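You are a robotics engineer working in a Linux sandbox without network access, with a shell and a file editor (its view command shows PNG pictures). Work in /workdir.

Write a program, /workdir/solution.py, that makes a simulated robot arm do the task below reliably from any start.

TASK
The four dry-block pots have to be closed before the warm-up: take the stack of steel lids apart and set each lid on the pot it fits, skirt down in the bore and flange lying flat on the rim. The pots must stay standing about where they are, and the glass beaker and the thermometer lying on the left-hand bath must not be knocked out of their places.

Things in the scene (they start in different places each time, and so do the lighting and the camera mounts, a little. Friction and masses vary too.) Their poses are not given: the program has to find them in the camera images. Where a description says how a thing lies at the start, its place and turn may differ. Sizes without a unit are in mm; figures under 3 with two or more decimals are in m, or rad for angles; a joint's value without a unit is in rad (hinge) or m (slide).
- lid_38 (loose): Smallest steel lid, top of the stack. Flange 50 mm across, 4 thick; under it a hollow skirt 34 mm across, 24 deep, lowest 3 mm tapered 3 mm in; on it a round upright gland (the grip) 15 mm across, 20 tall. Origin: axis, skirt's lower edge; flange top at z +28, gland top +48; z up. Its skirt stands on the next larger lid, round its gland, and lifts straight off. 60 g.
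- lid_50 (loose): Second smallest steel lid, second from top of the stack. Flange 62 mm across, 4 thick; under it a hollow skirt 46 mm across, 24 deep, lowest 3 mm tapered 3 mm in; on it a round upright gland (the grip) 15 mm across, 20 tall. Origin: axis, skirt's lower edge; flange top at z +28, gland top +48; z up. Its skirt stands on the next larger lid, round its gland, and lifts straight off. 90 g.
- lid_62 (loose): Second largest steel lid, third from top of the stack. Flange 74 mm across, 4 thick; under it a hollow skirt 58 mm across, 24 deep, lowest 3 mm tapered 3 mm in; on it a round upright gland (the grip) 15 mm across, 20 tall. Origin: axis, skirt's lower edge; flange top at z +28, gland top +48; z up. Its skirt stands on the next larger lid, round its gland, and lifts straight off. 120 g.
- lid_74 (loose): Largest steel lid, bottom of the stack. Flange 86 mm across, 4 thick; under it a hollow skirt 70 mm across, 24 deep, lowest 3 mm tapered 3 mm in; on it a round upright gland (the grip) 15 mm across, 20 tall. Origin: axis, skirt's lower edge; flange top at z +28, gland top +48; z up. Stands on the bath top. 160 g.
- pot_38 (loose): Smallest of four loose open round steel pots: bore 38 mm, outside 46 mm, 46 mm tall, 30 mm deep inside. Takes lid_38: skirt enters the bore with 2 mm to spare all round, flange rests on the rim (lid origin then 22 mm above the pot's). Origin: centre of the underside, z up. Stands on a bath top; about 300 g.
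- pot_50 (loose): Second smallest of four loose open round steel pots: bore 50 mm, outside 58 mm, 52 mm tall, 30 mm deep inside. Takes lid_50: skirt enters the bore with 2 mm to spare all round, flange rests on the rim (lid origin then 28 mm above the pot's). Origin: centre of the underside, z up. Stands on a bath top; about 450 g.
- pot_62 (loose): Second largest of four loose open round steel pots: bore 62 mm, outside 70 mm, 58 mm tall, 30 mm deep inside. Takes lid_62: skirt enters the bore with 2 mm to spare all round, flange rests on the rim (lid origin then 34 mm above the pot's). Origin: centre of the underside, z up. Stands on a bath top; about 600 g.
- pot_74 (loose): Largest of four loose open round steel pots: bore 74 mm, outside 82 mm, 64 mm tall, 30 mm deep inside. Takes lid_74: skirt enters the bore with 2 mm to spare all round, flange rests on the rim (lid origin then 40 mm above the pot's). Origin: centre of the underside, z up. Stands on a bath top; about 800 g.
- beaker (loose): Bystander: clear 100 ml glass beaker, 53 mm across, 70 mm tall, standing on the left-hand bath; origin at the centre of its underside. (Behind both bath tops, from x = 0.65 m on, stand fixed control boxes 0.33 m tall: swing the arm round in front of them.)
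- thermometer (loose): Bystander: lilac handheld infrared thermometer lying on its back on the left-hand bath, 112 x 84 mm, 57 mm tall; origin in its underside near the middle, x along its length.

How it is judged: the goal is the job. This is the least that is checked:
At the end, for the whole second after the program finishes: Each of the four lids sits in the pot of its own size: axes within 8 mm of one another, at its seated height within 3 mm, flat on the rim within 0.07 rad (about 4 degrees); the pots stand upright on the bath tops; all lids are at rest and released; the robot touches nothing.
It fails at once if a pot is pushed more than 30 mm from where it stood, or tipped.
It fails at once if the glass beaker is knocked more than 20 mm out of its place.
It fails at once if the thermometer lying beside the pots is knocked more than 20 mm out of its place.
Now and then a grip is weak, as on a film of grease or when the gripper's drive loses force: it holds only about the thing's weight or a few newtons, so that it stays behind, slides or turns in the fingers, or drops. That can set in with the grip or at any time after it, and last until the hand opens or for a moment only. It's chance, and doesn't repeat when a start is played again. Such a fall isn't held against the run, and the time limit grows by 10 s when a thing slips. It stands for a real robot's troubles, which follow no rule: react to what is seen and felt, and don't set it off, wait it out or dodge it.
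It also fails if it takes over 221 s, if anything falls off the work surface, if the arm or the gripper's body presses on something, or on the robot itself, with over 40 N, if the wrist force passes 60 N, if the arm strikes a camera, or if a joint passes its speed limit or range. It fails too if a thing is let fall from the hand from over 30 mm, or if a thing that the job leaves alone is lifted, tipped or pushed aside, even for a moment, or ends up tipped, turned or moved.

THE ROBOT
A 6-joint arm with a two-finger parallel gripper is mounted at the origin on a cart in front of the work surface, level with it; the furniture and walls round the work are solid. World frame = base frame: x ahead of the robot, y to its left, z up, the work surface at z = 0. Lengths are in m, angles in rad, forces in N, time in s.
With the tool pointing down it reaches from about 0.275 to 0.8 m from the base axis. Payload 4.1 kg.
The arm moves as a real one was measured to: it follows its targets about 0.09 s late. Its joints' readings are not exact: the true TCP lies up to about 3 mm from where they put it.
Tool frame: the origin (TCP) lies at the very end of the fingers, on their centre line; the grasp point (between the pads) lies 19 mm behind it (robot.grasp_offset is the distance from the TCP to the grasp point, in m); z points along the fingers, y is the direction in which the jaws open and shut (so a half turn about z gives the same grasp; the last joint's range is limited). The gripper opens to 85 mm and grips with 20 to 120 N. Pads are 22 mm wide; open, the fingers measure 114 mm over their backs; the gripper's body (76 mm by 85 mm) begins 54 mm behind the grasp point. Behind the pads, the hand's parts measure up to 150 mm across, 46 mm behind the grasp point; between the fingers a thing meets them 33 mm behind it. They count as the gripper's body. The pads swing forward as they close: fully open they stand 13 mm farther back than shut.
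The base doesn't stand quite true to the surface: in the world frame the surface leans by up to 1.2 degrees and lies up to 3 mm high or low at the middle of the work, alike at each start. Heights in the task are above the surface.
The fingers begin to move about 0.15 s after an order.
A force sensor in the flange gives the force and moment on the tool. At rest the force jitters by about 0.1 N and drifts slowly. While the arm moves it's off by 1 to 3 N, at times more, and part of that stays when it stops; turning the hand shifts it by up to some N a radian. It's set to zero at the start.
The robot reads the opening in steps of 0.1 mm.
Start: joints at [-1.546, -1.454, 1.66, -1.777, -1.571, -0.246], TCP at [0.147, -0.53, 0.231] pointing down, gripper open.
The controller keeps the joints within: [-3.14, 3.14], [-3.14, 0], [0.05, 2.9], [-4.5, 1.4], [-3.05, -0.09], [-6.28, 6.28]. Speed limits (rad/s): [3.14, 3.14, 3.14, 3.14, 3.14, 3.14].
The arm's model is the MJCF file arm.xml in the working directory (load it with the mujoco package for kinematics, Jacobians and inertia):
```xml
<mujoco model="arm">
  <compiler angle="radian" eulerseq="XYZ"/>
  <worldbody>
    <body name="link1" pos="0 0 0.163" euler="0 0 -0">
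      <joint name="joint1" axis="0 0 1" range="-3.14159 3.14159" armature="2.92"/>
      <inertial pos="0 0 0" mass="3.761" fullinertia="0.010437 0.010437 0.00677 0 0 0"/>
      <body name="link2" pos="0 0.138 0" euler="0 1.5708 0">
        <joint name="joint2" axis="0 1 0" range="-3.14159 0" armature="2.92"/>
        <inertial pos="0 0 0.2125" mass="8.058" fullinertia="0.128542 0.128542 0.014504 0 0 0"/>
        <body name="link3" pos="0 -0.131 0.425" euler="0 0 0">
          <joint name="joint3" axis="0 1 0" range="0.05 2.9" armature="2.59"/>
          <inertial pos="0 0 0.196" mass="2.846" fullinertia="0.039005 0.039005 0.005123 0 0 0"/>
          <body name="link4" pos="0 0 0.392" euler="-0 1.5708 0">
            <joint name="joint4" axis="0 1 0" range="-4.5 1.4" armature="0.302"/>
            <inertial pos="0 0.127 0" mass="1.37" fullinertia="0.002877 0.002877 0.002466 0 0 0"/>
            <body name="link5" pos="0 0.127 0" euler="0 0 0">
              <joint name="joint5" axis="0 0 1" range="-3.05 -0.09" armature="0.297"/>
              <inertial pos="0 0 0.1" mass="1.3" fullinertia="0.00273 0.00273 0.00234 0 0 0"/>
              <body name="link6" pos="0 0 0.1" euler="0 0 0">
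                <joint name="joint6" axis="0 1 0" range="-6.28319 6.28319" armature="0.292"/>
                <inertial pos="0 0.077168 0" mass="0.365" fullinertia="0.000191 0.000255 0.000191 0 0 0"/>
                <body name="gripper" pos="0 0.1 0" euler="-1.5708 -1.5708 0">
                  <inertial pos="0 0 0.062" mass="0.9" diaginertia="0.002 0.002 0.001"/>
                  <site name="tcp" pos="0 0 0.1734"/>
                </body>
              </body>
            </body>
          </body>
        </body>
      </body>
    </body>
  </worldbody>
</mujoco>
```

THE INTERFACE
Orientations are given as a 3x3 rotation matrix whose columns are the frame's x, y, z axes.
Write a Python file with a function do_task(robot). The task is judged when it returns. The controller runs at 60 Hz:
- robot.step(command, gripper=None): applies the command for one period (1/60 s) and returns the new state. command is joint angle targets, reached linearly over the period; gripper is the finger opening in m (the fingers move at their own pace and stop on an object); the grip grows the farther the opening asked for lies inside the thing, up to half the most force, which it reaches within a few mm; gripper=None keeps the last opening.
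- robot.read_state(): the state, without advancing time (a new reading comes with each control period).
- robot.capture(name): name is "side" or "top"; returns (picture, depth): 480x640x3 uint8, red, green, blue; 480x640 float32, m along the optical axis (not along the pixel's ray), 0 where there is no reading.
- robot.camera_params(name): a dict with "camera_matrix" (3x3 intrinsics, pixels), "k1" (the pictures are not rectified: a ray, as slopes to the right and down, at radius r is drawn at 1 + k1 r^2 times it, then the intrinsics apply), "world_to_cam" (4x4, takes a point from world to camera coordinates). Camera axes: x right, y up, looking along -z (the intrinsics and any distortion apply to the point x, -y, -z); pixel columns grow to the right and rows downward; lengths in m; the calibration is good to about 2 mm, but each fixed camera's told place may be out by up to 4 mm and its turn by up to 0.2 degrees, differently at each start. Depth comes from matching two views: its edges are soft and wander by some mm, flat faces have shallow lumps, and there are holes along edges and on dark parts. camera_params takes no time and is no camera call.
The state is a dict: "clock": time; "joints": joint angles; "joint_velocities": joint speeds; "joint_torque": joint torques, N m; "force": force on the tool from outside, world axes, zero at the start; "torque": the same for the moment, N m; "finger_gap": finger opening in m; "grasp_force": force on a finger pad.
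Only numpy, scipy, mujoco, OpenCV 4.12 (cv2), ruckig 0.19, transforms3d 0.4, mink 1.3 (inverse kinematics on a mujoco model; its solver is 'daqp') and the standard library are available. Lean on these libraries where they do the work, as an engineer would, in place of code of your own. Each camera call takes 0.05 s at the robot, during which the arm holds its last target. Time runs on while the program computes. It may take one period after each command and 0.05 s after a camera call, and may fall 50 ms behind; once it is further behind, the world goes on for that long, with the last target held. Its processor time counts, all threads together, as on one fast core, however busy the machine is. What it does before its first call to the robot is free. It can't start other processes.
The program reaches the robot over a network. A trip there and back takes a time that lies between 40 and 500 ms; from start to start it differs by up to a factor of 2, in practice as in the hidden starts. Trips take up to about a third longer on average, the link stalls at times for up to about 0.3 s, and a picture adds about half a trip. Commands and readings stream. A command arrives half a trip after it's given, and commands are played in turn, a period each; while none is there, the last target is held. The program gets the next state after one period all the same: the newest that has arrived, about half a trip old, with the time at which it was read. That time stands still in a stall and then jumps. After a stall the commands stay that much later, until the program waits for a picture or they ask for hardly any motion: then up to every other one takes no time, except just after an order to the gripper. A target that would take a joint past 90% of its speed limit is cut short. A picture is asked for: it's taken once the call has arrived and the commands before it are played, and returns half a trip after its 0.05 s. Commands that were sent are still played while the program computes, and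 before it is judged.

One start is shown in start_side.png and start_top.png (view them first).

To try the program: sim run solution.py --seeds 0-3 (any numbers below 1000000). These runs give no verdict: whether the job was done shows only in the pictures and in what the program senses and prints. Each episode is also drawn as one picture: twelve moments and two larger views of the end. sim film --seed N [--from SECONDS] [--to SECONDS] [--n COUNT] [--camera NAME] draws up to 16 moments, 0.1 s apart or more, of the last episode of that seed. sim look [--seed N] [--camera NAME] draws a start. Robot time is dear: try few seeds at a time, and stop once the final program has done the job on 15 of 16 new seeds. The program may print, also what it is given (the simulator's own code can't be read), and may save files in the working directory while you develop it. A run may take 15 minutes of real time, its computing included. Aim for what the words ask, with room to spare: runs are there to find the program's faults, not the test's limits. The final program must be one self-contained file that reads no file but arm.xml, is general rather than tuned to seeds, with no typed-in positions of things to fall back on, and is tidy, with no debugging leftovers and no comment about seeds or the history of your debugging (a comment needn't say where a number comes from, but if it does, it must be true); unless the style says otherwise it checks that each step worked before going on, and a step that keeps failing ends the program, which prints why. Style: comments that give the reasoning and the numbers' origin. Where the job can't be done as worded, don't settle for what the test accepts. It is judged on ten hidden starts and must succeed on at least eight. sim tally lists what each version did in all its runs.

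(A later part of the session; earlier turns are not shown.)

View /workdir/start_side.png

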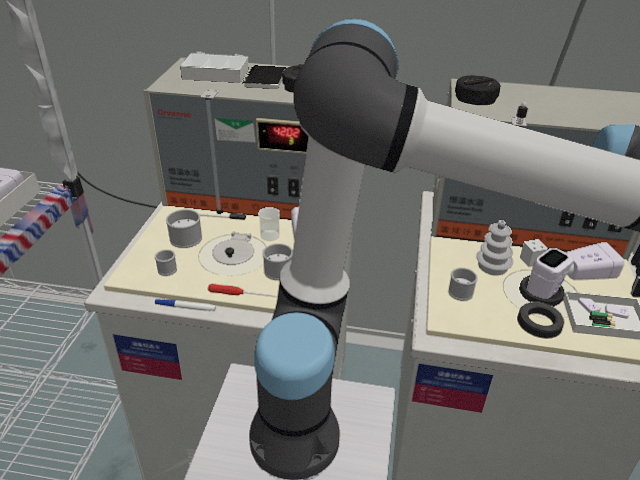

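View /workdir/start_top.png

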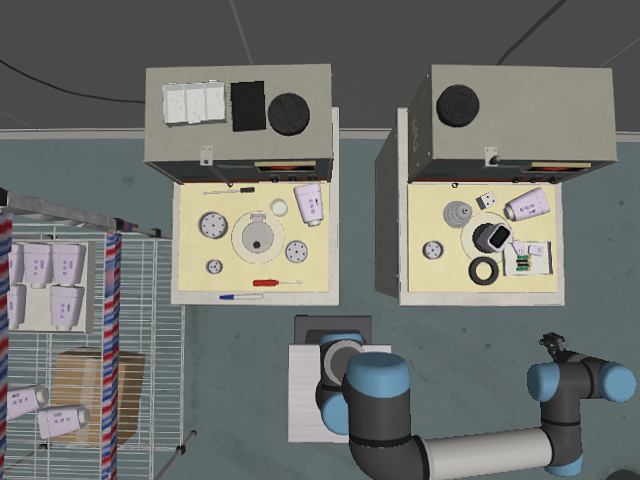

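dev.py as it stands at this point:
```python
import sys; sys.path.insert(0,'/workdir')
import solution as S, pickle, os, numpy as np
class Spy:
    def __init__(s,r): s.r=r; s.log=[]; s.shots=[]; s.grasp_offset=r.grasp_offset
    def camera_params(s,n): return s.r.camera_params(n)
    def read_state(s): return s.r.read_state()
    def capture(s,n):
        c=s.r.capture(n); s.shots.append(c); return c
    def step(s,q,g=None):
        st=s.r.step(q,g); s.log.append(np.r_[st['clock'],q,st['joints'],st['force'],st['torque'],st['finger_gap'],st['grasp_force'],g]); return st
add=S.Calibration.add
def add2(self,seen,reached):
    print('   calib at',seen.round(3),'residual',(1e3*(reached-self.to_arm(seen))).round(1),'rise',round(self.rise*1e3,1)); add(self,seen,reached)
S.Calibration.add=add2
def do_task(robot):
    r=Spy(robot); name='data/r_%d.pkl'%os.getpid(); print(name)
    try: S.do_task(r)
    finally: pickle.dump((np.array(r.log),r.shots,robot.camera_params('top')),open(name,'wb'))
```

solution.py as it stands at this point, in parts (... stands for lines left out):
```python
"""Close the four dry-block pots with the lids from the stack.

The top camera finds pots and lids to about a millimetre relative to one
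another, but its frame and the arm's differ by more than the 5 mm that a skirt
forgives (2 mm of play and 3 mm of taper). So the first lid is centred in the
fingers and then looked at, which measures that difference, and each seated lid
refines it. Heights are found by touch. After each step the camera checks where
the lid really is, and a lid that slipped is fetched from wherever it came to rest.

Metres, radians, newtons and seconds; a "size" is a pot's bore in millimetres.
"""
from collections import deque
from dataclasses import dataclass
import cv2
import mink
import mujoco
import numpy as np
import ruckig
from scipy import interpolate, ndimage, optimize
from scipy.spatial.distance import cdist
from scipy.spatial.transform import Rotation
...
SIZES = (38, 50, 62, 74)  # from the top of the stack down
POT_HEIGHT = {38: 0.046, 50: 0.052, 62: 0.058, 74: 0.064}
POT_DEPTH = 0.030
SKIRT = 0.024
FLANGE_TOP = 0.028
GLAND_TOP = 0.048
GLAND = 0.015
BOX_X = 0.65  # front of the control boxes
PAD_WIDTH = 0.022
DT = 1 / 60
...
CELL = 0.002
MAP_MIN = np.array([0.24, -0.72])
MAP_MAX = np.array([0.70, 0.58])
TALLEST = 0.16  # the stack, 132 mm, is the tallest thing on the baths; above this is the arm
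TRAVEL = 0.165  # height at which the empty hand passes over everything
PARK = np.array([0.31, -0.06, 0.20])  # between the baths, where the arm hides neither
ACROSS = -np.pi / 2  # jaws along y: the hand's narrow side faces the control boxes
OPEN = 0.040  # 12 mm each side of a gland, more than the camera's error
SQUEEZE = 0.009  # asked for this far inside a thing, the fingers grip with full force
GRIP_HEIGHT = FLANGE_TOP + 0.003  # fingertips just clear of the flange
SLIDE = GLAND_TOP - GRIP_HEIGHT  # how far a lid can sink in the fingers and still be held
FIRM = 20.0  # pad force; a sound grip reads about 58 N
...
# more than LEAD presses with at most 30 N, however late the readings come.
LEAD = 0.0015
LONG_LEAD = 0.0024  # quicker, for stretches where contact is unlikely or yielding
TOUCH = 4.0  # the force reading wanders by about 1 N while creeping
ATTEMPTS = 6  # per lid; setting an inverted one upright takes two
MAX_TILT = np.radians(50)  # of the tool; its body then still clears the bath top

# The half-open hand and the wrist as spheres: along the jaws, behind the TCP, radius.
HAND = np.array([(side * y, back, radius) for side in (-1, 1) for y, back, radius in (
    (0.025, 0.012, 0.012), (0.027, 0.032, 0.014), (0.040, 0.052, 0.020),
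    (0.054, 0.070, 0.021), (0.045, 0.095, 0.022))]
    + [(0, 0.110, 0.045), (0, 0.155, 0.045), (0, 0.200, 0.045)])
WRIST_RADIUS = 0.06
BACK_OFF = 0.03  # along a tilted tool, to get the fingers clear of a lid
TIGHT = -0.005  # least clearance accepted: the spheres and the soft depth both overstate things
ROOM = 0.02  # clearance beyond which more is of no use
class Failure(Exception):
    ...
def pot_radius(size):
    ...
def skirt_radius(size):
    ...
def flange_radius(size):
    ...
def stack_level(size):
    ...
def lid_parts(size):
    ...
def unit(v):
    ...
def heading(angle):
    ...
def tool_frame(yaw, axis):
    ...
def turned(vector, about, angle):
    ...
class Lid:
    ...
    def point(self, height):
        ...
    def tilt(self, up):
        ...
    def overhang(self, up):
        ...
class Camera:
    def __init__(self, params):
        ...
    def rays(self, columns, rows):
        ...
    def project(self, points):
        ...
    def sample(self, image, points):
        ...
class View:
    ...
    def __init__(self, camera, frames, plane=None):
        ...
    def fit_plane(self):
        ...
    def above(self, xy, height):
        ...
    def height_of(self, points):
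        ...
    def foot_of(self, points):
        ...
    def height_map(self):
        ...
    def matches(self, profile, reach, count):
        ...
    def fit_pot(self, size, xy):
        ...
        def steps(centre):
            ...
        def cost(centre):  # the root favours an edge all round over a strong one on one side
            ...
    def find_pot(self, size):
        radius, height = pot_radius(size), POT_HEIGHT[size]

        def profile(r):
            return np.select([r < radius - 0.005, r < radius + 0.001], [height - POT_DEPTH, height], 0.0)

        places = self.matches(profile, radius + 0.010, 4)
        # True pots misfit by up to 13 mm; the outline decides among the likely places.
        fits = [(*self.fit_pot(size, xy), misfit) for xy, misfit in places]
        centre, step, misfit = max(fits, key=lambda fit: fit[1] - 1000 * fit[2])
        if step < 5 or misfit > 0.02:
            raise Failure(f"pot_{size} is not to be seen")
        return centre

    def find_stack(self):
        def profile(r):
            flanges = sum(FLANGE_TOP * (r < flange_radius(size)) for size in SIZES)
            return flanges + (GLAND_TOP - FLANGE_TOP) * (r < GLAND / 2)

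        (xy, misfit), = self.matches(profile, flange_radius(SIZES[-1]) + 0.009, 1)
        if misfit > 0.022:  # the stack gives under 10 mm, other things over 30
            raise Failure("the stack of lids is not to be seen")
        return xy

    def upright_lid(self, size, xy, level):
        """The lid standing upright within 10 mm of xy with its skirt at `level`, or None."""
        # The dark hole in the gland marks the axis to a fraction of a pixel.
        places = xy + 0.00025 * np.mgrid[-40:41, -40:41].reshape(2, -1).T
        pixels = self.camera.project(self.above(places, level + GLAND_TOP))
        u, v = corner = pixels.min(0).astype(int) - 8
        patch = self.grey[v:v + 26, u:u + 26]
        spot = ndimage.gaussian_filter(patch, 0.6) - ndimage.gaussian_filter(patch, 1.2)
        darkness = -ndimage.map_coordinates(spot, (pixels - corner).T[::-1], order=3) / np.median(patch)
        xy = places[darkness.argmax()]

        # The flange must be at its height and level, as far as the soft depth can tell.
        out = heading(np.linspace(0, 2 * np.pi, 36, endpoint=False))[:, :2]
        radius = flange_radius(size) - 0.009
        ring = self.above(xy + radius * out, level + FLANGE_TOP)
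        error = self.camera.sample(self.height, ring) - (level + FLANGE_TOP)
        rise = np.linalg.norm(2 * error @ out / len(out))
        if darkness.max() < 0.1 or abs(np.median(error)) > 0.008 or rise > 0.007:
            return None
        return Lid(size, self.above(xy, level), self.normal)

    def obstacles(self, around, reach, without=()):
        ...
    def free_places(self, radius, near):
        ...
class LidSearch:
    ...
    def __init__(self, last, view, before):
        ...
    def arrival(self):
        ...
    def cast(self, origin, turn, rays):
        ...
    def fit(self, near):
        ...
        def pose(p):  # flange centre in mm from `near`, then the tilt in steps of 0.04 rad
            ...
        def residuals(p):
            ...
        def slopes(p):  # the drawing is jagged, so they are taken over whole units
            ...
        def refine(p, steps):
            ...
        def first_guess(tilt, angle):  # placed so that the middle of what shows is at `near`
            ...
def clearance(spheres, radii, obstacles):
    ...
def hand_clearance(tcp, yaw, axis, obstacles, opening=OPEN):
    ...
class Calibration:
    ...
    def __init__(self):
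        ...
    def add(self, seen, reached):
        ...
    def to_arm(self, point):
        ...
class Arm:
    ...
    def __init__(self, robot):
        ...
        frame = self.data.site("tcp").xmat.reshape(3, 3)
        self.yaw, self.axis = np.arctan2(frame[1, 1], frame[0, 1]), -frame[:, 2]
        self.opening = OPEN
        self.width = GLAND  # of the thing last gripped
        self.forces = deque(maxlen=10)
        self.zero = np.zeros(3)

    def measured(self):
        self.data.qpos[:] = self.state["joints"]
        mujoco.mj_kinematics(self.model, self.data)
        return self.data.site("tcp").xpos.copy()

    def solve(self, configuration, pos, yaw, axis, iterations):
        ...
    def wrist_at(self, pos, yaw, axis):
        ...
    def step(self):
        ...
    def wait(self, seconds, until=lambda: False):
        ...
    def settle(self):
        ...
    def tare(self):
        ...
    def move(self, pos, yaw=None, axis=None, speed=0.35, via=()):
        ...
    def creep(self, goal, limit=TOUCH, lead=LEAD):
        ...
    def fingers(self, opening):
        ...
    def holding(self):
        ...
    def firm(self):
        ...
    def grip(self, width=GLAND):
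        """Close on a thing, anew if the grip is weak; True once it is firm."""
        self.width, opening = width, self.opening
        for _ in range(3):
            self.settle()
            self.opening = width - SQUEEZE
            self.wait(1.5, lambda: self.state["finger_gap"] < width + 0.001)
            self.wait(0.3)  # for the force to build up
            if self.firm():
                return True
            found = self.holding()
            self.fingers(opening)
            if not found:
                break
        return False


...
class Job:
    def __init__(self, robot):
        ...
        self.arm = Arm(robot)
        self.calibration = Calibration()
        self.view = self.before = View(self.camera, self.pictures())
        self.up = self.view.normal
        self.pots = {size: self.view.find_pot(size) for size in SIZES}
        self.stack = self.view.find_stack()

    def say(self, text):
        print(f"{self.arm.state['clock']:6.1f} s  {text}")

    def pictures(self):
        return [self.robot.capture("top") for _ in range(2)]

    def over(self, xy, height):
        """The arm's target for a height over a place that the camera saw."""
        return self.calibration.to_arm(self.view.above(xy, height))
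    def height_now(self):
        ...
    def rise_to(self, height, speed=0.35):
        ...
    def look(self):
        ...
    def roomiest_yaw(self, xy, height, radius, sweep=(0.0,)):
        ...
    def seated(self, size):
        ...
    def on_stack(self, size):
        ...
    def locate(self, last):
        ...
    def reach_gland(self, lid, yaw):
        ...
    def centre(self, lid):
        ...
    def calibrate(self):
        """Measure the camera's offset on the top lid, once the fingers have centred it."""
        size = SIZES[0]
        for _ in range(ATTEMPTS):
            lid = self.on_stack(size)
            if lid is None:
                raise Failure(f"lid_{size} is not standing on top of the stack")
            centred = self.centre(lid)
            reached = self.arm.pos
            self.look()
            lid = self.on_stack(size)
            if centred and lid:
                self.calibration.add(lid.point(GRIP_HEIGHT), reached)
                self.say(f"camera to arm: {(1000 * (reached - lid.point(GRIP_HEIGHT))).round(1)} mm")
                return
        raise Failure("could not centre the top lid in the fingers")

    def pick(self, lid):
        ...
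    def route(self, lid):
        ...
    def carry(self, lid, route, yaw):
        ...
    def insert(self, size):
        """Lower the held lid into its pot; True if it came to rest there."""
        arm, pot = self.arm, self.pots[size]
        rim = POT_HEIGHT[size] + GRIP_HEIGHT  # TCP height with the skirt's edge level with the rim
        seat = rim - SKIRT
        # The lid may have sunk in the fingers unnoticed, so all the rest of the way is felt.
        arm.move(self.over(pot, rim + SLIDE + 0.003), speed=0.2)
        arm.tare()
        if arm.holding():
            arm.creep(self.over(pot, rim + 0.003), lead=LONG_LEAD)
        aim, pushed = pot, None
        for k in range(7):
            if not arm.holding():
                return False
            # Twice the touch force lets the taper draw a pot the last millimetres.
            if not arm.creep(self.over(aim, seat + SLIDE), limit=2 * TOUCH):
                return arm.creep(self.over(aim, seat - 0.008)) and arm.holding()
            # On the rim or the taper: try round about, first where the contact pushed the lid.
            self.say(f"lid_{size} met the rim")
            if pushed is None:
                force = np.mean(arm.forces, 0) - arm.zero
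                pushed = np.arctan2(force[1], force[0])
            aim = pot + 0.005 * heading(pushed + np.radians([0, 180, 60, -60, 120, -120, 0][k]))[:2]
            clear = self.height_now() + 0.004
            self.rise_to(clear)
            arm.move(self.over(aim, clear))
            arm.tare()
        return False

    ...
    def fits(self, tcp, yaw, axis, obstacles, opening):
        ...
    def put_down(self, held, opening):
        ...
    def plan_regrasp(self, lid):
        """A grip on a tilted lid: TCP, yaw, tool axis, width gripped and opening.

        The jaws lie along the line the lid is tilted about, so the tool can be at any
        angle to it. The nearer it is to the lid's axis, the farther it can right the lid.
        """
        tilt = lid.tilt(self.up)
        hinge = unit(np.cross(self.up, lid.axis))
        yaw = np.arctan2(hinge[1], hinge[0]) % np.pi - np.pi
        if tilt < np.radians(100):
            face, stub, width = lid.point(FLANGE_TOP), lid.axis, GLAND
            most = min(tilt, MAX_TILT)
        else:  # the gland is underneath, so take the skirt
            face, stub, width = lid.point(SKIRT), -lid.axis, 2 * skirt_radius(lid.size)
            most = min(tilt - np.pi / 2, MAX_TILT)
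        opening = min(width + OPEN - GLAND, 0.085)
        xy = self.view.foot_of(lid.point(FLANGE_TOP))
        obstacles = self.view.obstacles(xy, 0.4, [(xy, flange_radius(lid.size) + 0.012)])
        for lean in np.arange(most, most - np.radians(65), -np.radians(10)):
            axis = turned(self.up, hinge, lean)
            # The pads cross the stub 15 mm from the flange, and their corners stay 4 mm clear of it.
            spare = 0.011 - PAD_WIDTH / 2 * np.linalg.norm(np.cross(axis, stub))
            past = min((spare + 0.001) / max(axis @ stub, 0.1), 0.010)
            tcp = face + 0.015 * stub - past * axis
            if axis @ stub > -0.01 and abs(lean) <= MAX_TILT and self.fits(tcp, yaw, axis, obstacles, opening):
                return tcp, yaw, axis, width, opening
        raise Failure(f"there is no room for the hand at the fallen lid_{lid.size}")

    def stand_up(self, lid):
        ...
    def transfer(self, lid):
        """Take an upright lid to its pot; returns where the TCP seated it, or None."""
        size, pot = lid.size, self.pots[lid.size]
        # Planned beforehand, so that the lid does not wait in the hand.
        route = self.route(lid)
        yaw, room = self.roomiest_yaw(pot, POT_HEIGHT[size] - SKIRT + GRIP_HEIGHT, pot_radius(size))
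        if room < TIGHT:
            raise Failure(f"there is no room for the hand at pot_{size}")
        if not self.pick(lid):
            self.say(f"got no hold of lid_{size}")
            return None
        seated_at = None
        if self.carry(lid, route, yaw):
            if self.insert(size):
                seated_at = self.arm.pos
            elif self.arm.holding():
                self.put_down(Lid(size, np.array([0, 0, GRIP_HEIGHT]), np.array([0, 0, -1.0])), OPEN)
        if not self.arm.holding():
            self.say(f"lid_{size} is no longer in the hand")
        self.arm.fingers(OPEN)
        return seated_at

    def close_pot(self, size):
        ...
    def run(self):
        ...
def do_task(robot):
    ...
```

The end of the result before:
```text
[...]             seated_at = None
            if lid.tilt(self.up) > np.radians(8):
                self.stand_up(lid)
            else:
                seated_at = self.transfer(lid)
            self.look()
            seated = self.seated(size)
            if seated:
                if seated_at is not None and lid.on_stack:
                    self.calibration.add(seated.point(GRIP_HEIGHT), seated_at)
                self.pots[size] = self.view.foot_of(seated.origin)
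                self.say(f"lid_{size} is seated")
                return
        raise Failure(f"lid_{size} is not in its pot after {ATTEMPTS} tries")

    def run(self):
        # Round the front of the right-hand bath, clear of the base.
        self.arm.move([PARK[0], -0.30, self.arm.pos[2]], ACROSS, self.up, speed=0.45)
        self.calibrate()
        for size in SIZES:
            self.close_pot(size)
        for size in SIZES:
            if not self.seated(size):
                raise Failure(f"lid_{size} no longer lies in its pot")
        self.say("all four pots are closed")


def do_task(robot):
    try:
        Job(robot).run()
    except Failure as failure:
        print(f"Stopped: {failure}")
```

```bash
cd /workdir; python - <<'E'
s=open('solution.py').read()
def sub(a,b,n=1):
    global s
    assert s.count(a)==n,(a,s.count(a)); s=s.replace(a,b)
sub("the arm's differ by more than the 5 mm that a skirt\nforgives","the arm's can differ by more than the 5 mm that a skirt\nforgives")
sub("# The half-open hand and the wrist as spheres","# The half-open hand up to the flange, as spheres")
sub("# the stack gives under 10 mm, other things over 30","# the stack gives about 10 mm, other things 30 or more")
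sub("misfit by up to 13 mm","misfit by up to about 14 mm")
sub("        if darkness.max() < 0.1 or abs(np.median(error)) > 0.008 or rise > 0.007:","""        # A flat lid reads a darkness near 0.3, within 3 mm of its height, and rises by under 4 mm.
        if darkness.max() < 0.08 or abs(np.median(error)) > 0.006 or rise > 0.0055:""")
sub('''their corners stay 4 mm clear of it.
            spare = 0.011 - PAD''','''their corners stay 3 mm clear of it.
            spare = 0.012 - PAD''')
sub("min((spare + 0.001) / max","min(spare / max")
sub('''            if lid is None:
                raise Failure(f"lid_{size} is not standing on top of the stack")
            centred = self.centre(lid)
''','''            centred = lid is not None and self.centre(lid)
''')
sub('"could not centre the top lid in the fingers"','f"could not find lid_{size} on the stack and centre it in the fingers"')
sub('''        for k in range(7):
''','''        turns = [0, 180, 60, -60, 120, -120]
        while arm.holding():
''')
sub('''            if not arm.holding():
                return False
            # Twice''','''            # Twice''')
sub('''            if pushed is None:
''','''            if not turns:
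                break
            if pushed is None:
''')
sub("np.radians([0, 180, 60, -60, 120, -120, 0][k])","np.radians(turns.pop(0))")
sub("        # Planned beforehand, so that the lid does not wait in the hand.\n","")
sub('''            found = self.holding()
''','''            found = self.holding()
            if found:
                print(f"{self.state['clock']:6.1f} s  the grip is weak: gripping anew")
''')
sub('''    def say(self, text):
        print(f"{self.arm.state['clock']:6.1f} s  {text}")

''','')
sub('''print(f"{self.state['clock']:6.1f} s  the grip is weak: gripping anew")''','''self.say("the grip is weak: gripping anew")''')
i=s.index("class Job");s=s[:i]+s[i:].replace("self.say(","self.arm.say(")
sub('''    def measured(self):''','''    def say(self, text):
        print(f"{self.state['clock']:6.1f} s  {text}")

    def measured(self):''')
open('solution.py','w').write(s)
E
cat > miss.py <<'E'
import sys; sys.path.insert(0,'/workdir')
import dev, solution as S, numpy as np, os
rng=np.random.default_rng(os.getpid()); ins=S.Job.insert
def ins2(self,size):
    p=self.pots[size]; e={38:.008,50:.0065,62:.0045,74:.0045}[size]*S.heading(np.array(rng.uniform(0,6.28)))[:2]
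    print('   miss',(e*1e3).round(1)); self.pots[size]=p+e
    r=ins(self,size); self.pots[size]=p; print('   ended',((self.arm.pos-self.over(p,S.POT_HEIGHT[size]+.007))*1e3).round(1)); return r
S.Job.insert=ins2
def do_task(robot): dev.do_task(robot)
E
time sim run miss.py --seeds 8-9
```

```text
seed 8: ran (197.81 s, 0.85 s of it while the program computed)
  peaks (forces smoothed over 0.04 s; joint_speed as a share of its limit): {'wrist_N': 18.36, 'joint_speed': 0.63}
  printed:
    data/r_2023.pkl
       calib at [0.361 0.268 0.112] residual [2.  2.2 0. ] rise -1.0
      20.2 s  camera to arm: [ 2.   2.2 -1. ] mm
       miss [6.8 4.2]
      37.6 s  lid_38 met the rim
      40.4 s  lid_38 met the rim
      43.2 s  lid_38 met the rim
      45.8 s  lid_38 met the rim
      48.8 s  lid_38 met the rim
      51.7 s  lid_38 met the rim
      54.5 s  lid_38 met the rim
       ended [ 9.  -0.  23.9]
      64.3 s  lid_38 is no longer in the hand
      66.8 s  lid_38 lies at [ 0.481 -0.26 ], tilted by 0 degrees
       miss [1.5 7.9]
      85.4 s  lid_38 met the rim
      88.1 s  lid_38 met the rim
      91.0 s  lid_38 met the rim
      93.8 s  lid_38 met the rim
      96.8 s  lid_38 met the rim
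       ended [-1.1  3.6  0.6]
     109.5 s  lid_38 is seated
       miss [4.9 4.2]
     125.7 s  lid_50 met the rim
       ended [1.7 0.4 0.7]
       calib at [0.453 0.137 0.058] residual [-0.1 -1.1  0.7] rise -0.8
     138.2 s  lid_50 is seated
     146.6 s  the grip is weak: gripping anew
       miss [-4.2  1.6]
       ended [-4.2  1.6  0.8]
       calib at [ 0.582 -0.399  0.067] residual [-2.2 -0.7  0.8] rise -0.5
     167.6 s  lid_62 is seated
     176.0 s  the grip is weak: gripping anew
       miss [-1.5 -4.3]
       ended [-1.5 -4.3  1.2]
       calib at [0.533 0.368 0.07 ] residual [-0.5 -0.2  1.3] rise -0.3
     195.2 s  lid_74 is seated
     195.2 s  all four pots are closed
seed 9: ran (127.81 s, 0.5 s of it while the program computed)
  peaks (forces smoothed over 0.04 s; joint_speed as a share of its limit): {'wrist_N': 20.59, 'joint_speed': 0.53}
  printed:
    data/r_2025.pkl
       calib at [ 0.426 -0.305  0.115] residual [-3.  -2.8 -0. ] rise -2.0
      17.6 s  camera to arm: [-3.  -2.8 -2. ] mm
      24.7 s  the grip is weak: gripping anew
       miss [ 8.  -0.3]
      33.7 s  lid_38 met the rim
       ended [ 3.  -0.9  0.9]
       calib at [0.43  0.142 0.052] residual [0.  0.9 0.8] rise -1.9
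      44.5 s  lid_38 is seated
       miss [-4.8  4.4]
      60.5 s  lid_50 met the rim
      62.9 s  lid_50 met the rim
      65.3 s  lid_50 met the rim
       ended [-1.1  1.   0.9]
       calib at [0.373 0.44  0.057] residual [0.1 0.5 0.9] rise -1.7
      76.9 s  lid_50 is seated
       miss [ 2.1 -4. ]
       ended [ 2.1 -4.   1.2]
       calib at [0.542 0.43  0.065] residual [ 0.8 -0.5  1.2] rise -1.4
     101.2 s  lid_62 is seated
       miss [ 2.3 -3.8]
     115.3 s  lid_74 met the rim
       ended [-1.4 -0.5  0.4]
       calib at [ 0.536 -0.29   0.073] residual [-0.4  0.3  0.5] rise -1.1
     125.7 s  lid_74 is seated
     125.7 s  all four pots are closed
seed 8 drawn, picture: /workdir/pics/film_48_8.png
seed 9 drawn, picture: /workdir/pics/film_48_9.png
2 run

real	8m32.022s
user	0m0.057s
sys	0m0.016s
```

```bash
cd /workdir; python - <<'E'
s=open('solution.py').read()
def sub(a,b,n=1):
    global s
    assert s.count(a)==n,(a,s.count(a)); s=s.replace(a,b)
sub("aim = pot + 0.005 * heading","aim = pot + 0.006 * heading")
sub("            # On the rim or the taper: try round about, first where the contact pushed the lid.\n","            # On the rim or the taper: try round about, first where the contact pushed the lid.\n            # Six tries on a 6 mm ring bring a miss of up to 8 mm within the taper's reach.\n")
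sub('''                self.put_down(Lid(size, np.array([0, 0, GRIP_HEIGHT]), np.array([0, 0, -1.0])), OPEN)
''','''                self.arm.say(f"lid_{size} will not go in: putting it down to grip it afresh")
                self.put_down(Lid(size, np.array([0, 0, GRIP_HEIGHT]), np.array([0, 0, -1.0])), OPEN)
                return None
''')
sub("is no longer in the hand","slipped out of the hand")
open('solution.py','w').write(s)
E
md5sum solution.py; time sim run solution.py --seeds 1000-1003
```

```text
b6969f6299093a673aa8d0a18fa279fc  solution.py
seed 1000: ran (120.6 s, 0.44 s of it while the program computed)
  peaks (forces smoothed over 0.04 s; joint_speed as a share of its limit): {'wrist_N': 17.48, 'joint_speed': 0.62}
  printed:
      18.6 s  camera to arm: [-1.2 -2.  -0.1] mm
      43.8 s  lid_38 is seated
      68.7 s  lid_50 is seated
      93.4 s  lid_62 is seated
     118.2 s  lid_74 is seated
     118.2 s  all four pots are closed
seed 1001: ran (111.91 s, 0.33 s of it while the program computed)
  peaks (forces smoothed over 0.04 s; joint_speed as a share of its limit): {'wrist_N': 21.11, 'joint_speed': 0.6}
  printed:
      18.5 s  camera to arm: [0.7 4.5 0.4] mm
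      40.8 s  lid_38 is seated
      64.4 s  lid_50 is seated
      88.2 s  lid_62 is seated
     109.8 s  lid_74 is seated
     109.8 s  all four pots are closed
seed 1002: ran (109.37 s, 0.23 s of it while the program computed)
  peaks (forces smoothed over 0.04 s; joint_speed as a share of its limit): {'wrist_N': 20.4, 'joint_speed': 0.65}
  printed:
      17.5 s  camera to arm: [ 0.8  1.  -5.2] mm
      40.9 s  lid_38 is seated
      61.9 s  lid_50 is seated
      85.3 s  lid_62 is seated
     107.3 s  lid_74 is seated
     107.3 s  all four pots are closed
seed 1003: ran (110.44 s, 0.39 s of it while the program computed)
  peaks (forces smoothed over 0.04 s; joint_speed as a share of its limit): {'wrist_N': 18.85, 'joint_speed': 0.55}
  printed:
       9.2 s  the grip is weak: gripping anew
      16.9 s  camera to arm: [-0.3 -4.3  2.9] mm
      39.7 s  lid_38 is seated
      46.6 s  the grip is weak: gripping anew
      64.4 s  lid_50 is seated
      84.7 s  lid_62 is seated
     108.4 s  lid_74 is seated
     108.4 s  all four pots are closed
seed 1000 drawn, picture: /workdir/pics/film_52_1000.png
seed 1001 drawn, picture: /workdir/pics/film_52_1001.png
seed 1002 drawn, picture: /workdir/pics/film_52_1002.png
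seed 1003 drawn, picture: /workdir/pics/film_52_1003.png
4 run

real	8m31.099s
user	0m0.073s
sys	0m0.012s
```

```bash
cd /workdir; cat > cmp.py <<'E'
import sys,glob,subprocess,cv2,numpy as np
rows=[]
for s in sys.argv[1:]:
    out=subprocess.run(['sim','look','--seed',s,'--camera','top'],capture_output=True,text=True).stdout
    a=cv2.imread([w for w in out.split() if w.endswith('.png')][0]);f=cv2.imread(sorted(glob.glob('pics/film_*_%s.png'%s))[-1])
    b=cv2.resize(f[675:1125,:600],(640,480),interpolation=cv2.INTER_CUBIC);a=cv2.resize(a,(640,480))
    c=lambda x:cv2.resize(x[170:315,160:575],None,fx=1.45,fy=1.45,interpolation=cv2.INTER_CUBIC)
    d=np.clip(cv2.absdiff(cv2.GaussianBlur(a,(0,0),.8),cv2.GaussianBlur(b,(0,0),.8))*4.,0,255).astype(np.uint8)
    side=cv2.resize(f[825:1035,660:1200],None,fx=1,fy=1)
    rows.append(np.hstack([c(b),c(d),side[:c(b).shape[0]]]))
cv2.imwrite('a.png',np.vstack(rows))
E
python cmp.py 1000 1001 1002 1003
```

View /workdir/a.png

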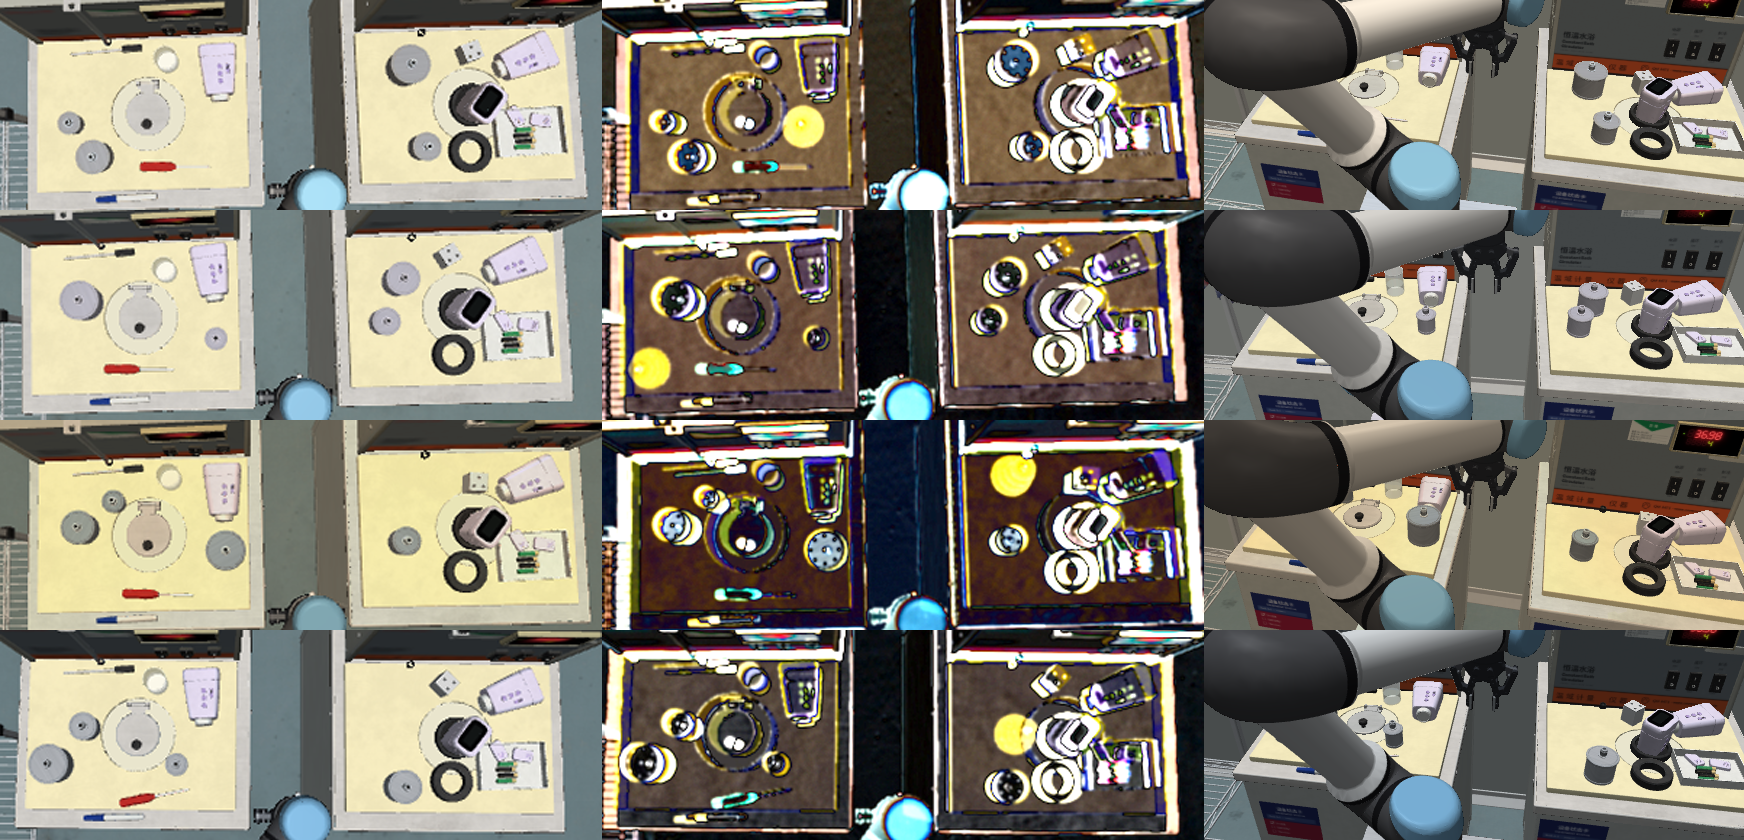

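```bash
cd /workdir; python - <<'E'
s=open('cmp.py').read()
s=s.replace("    c=lambda","""    sift=cv2.SIFT_create();m=np.zeros((480,640),np.uint8);m[150:320,150:590]=1;up=lambda x:cv2.resize(x,None,fx=2,fy=2,interpolation=cv2.INTER_CUBIC)
    (ka,da),(kb,db)=[sift.detectAndCompute(up(x),up(m)) for x in (a,b)]
    M=cv2.BFMatcher(crossCheck=True).match(da,db);pa=np.array([ka[x.queryIdx].pt for x in M])/2-.25;pb=np.array([kb[x.trainIdx].pt for x in M])/2-.25
    def A(p):
        q=(p-[320,240])/320;x,y=q[...,0],q[...,1];r=x*x+y*y;return np.stack([x*0+1,x,y,x*r,y*r],-1)
    ok=np.linalg.norm(pa-pb,axis=1)<12
    for t in (4,2,1,.7,.7):
        k=np.linalg.lstsq(A(pb[ok]),pa[ok],rcond=None)[0];ok=np.linalg.norm(A(pb)@k-pa,axis=1)<t
    g=(A(np.dstack(np.meshgrid(np.arange(640.),np.arange(480.))))@k).astype(np.float32);a=cv2.remap(a,g,None,cv2.INTER_CUBIC)
    a=np.clip(a*(np.median(b[200:290,190:320],(0,1))/np.median(a[200:290,190:320],(0,1))),0,255).astype(np.uint8)
    c=lambda""")
open('cmp.py','w').write(s)
E
time sim run solution.py --seeds 1004-1007; python cmp.py 1000 1001 1002 1003 1004 1005 1006 1007
```

View /workdir/a.png

```text
seed 1004: ran (130.7 s, 0.33 s of it while the program computed)
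  peaks (forces smoothed over 0.04 s; joint_speed as a share of its limit): {'wrist_N': 19.67, 'joint_speed': 0.64}
  printed:
      12.3 s  the grip is weak: gripping anew
      13.9 s  the grip is weak: gripping anew
      22.3 s  camera to arm: [2.2 4.  0.2] mm
      48.3 s  lid_38 is seated
      74.7 s  lid_50 is seated
     101.4 s  lid_62 is seated
     128.1 s  lid_74 is seated
     128.1 s  all four pots are closed
seed 1005: ran (105.27 s, 0.33 s of it while the program computed)
  peaks (forces smoothed over 0.04 s; joint_speed as a share of its limit): {'wrist_N': 18.57, 'joint_speed': 0.55}
  printed:
      16.9 s  camera to arm: [4.  4.  2.3] mm
      39.8 s  lid_38 is seated
      60.5 s  lid_50 is seated
      81.0 s  lid_62 is seated
     103.3 s  lid_74 is seated
     103.3 s  all four pots are closed
seed 1006: ran (123.26 s, 0.26 s of it while the program computed)
  peaks (forces smoothed over 0.04 s; joint_speed as a share of its limit): {'wrist_N': 17.37, 'joint_speed': 0.53}
  printed:
      12.7 s  the grip is weak: gripping anew
      21.5 s  camera to arm: [ 0.8 -2.5 -3.2] mm
      47.5 s  lid_38 is seated
      71.6 s  lid_50 is seated
      95.6 s  lid_62 is seated
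     120.9 s  lid_74 is seated
     120.9 s  all four pots are closed
seed 1007: ran (109.93 s, 0.25 s of it while the program computed)
  peaks (forces smoothed over 0.04 s; joint_speed as a share of its limit): {'wrist_N': 19.47, 'joint_speed': 0.61}
  printed:
      16.8 s  camera to arm: [ 1.3 -0.8 -0.7] mm
      40.9 s  lid_38 is seated
      62.1 s  lid_50 is seated
      85.4 s  lid_62 is seated
     107.9 s  lid_74 is seated
    Stopped: lid_62 no longer lies in its pot
seed 1004 drawn, picture: /workdir/pics/film_56_1004.png
seed 1005 drawn, picture: /workdir/pics/film_56_1005.png
seed 1006 drawn, picture: /workdir/pics/film_56_1006.png
seed 1007 drawn, picture: /workdir/pics/film_56_1007.png
4 run

real	10m30.123s
user	0m0.071s
sys	0m0.027s
```

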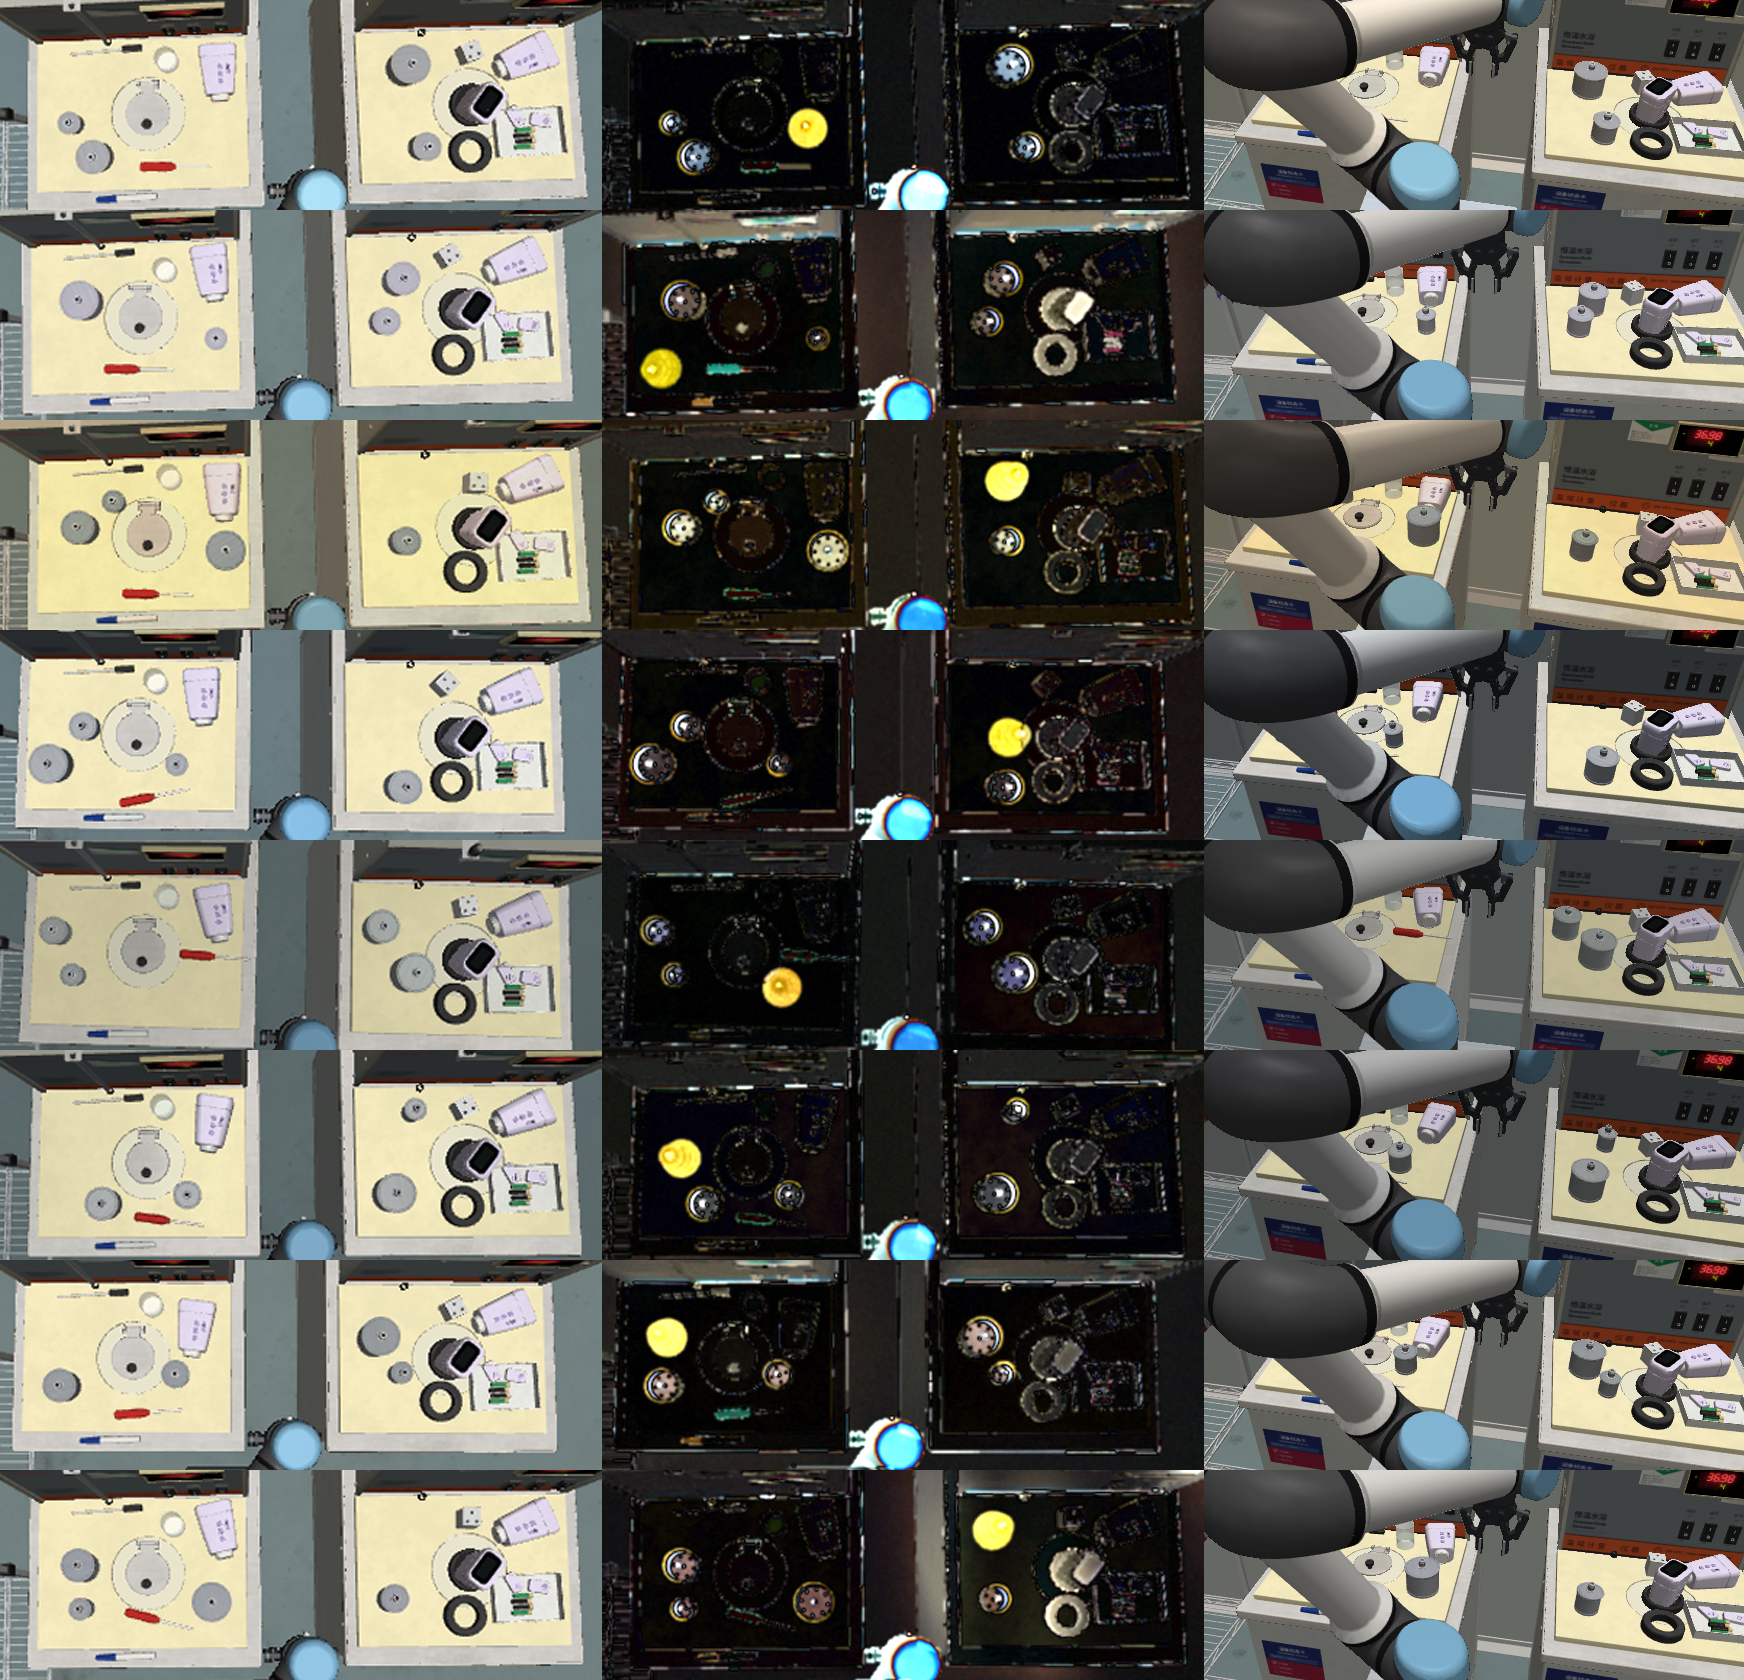

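```bash
cd /workdir; sim run dev.py --seeds 1007 | tee out.txt; cat > t10.py <<'E'
import pickle,glob,numpy as np,types,sys
src=open('solution.py').read()
src=src.replace("        if darkness.max() <","        REC.append((size,level,darkness.max(),np.median(error)*1e3,rise*1e3,*(xy*1e3)))\n        if darkness.max() <")
S=types.ModuleType('S');sys.modules['S']=S;S.REC=[];exec(src,S.__dict__)
np.set_printoptions(precision=2,suppress=True,linewidth=150)
L,sh,p=pickle.load(open(sys.argv[1],'rb'));fr=sh[:2]
class R:
    def camera_params(s,n):return p
    def read_state(s):return dict(joints=L[0,7:13])
    def capture(s,n):return fr.pop()
j=S.Job(R());print({k:v*1e3 for k,v in j.pots.items()})
for k in range(2,len(sh)//2):
    j.view=S.View(j.camera,sh[2*k:2*k+2],j.view.plane)
    for s in S.SIZES[:k-1]: j.seated(s)
A=np.array(S.REC);print(A[np.argsort(A[:,0],kind='stable')])
E
python t10.py $(grep -o 'data/r_[0-9]*.pkl' out.txt)
```

```text
seed 1007: ran (110.01 s, 0.28 s of it while the program computed)
  peaks (forces smoothed over 0.04 s; joint_speed as a share of its limit): {'wrist_N': 20.68, 'joint_speed': 0.61}
  printed:
    data/r_2386.pkl
       calib at [ 0.566 -0.286  0.116] residual [ 1.3 -0.8  0. ] rise -0.7
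      16.8 s  camera to arm: [ 1.3 -0.8 -0.7] mm
       calib at [0.399 0.4   0.05 ] residual [2.7 1.3 0.9] rise -0.8
      40.9 s  lid_38 is seated
       calib at [ 0.417 -0.286  0.058] residual [-0.   0.5  0.2] rise -0.5
      62.2 s  lid_50 is seated
       calib at [0.495 0.402 0.064] residual [-0.   0.3  0.8] rise -0.2
      85.6 s  lid_62 is seated
       calib at [0.412 0.11  0.069] residual [-0.   0.3  0.2] rise 0.1
     107.9 s  lid_74 is seated
     107.9 s  all four pots are closed
seed 1007 drawn, picture: /workdir/pics/film_57_1007.png
1 run
{38: array([403.01, 400.72]), 50: array([ 417.57, -285.34]), 62: array([495.92, 402.06]), 74: array([413.54, 110.2 ])}
[[  38.      0.02    0.22    0.79    1.32  400.26  399.47]
 [  38.      0.02    0.22    0.46    1.62  400.51  399.47]
 [  38.      0.02    0.22    0.79    0.78  400.26  399.47]
 [  38.      0.02    0.22   -0.83    2.06  400.26  399.47]
 [  50.      0.03    0.21   -0.71    0.89  417.57 -285.84]
 [  50.      0.03    0.21   -0.91    1.15  417.57 -285.84]
 [  50.      0.03    0.21   -1.44    0.93  417.57 -285.84]
 [  62.      0.03    0.32   -1.07    2.45  495.92  401.81]
 [  62.      0.03    0.32   -1.14    2.93  495.92  401.81]
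 [  74.      0.04    0.41   -1.65    0.89  413.54  109.95]]
```

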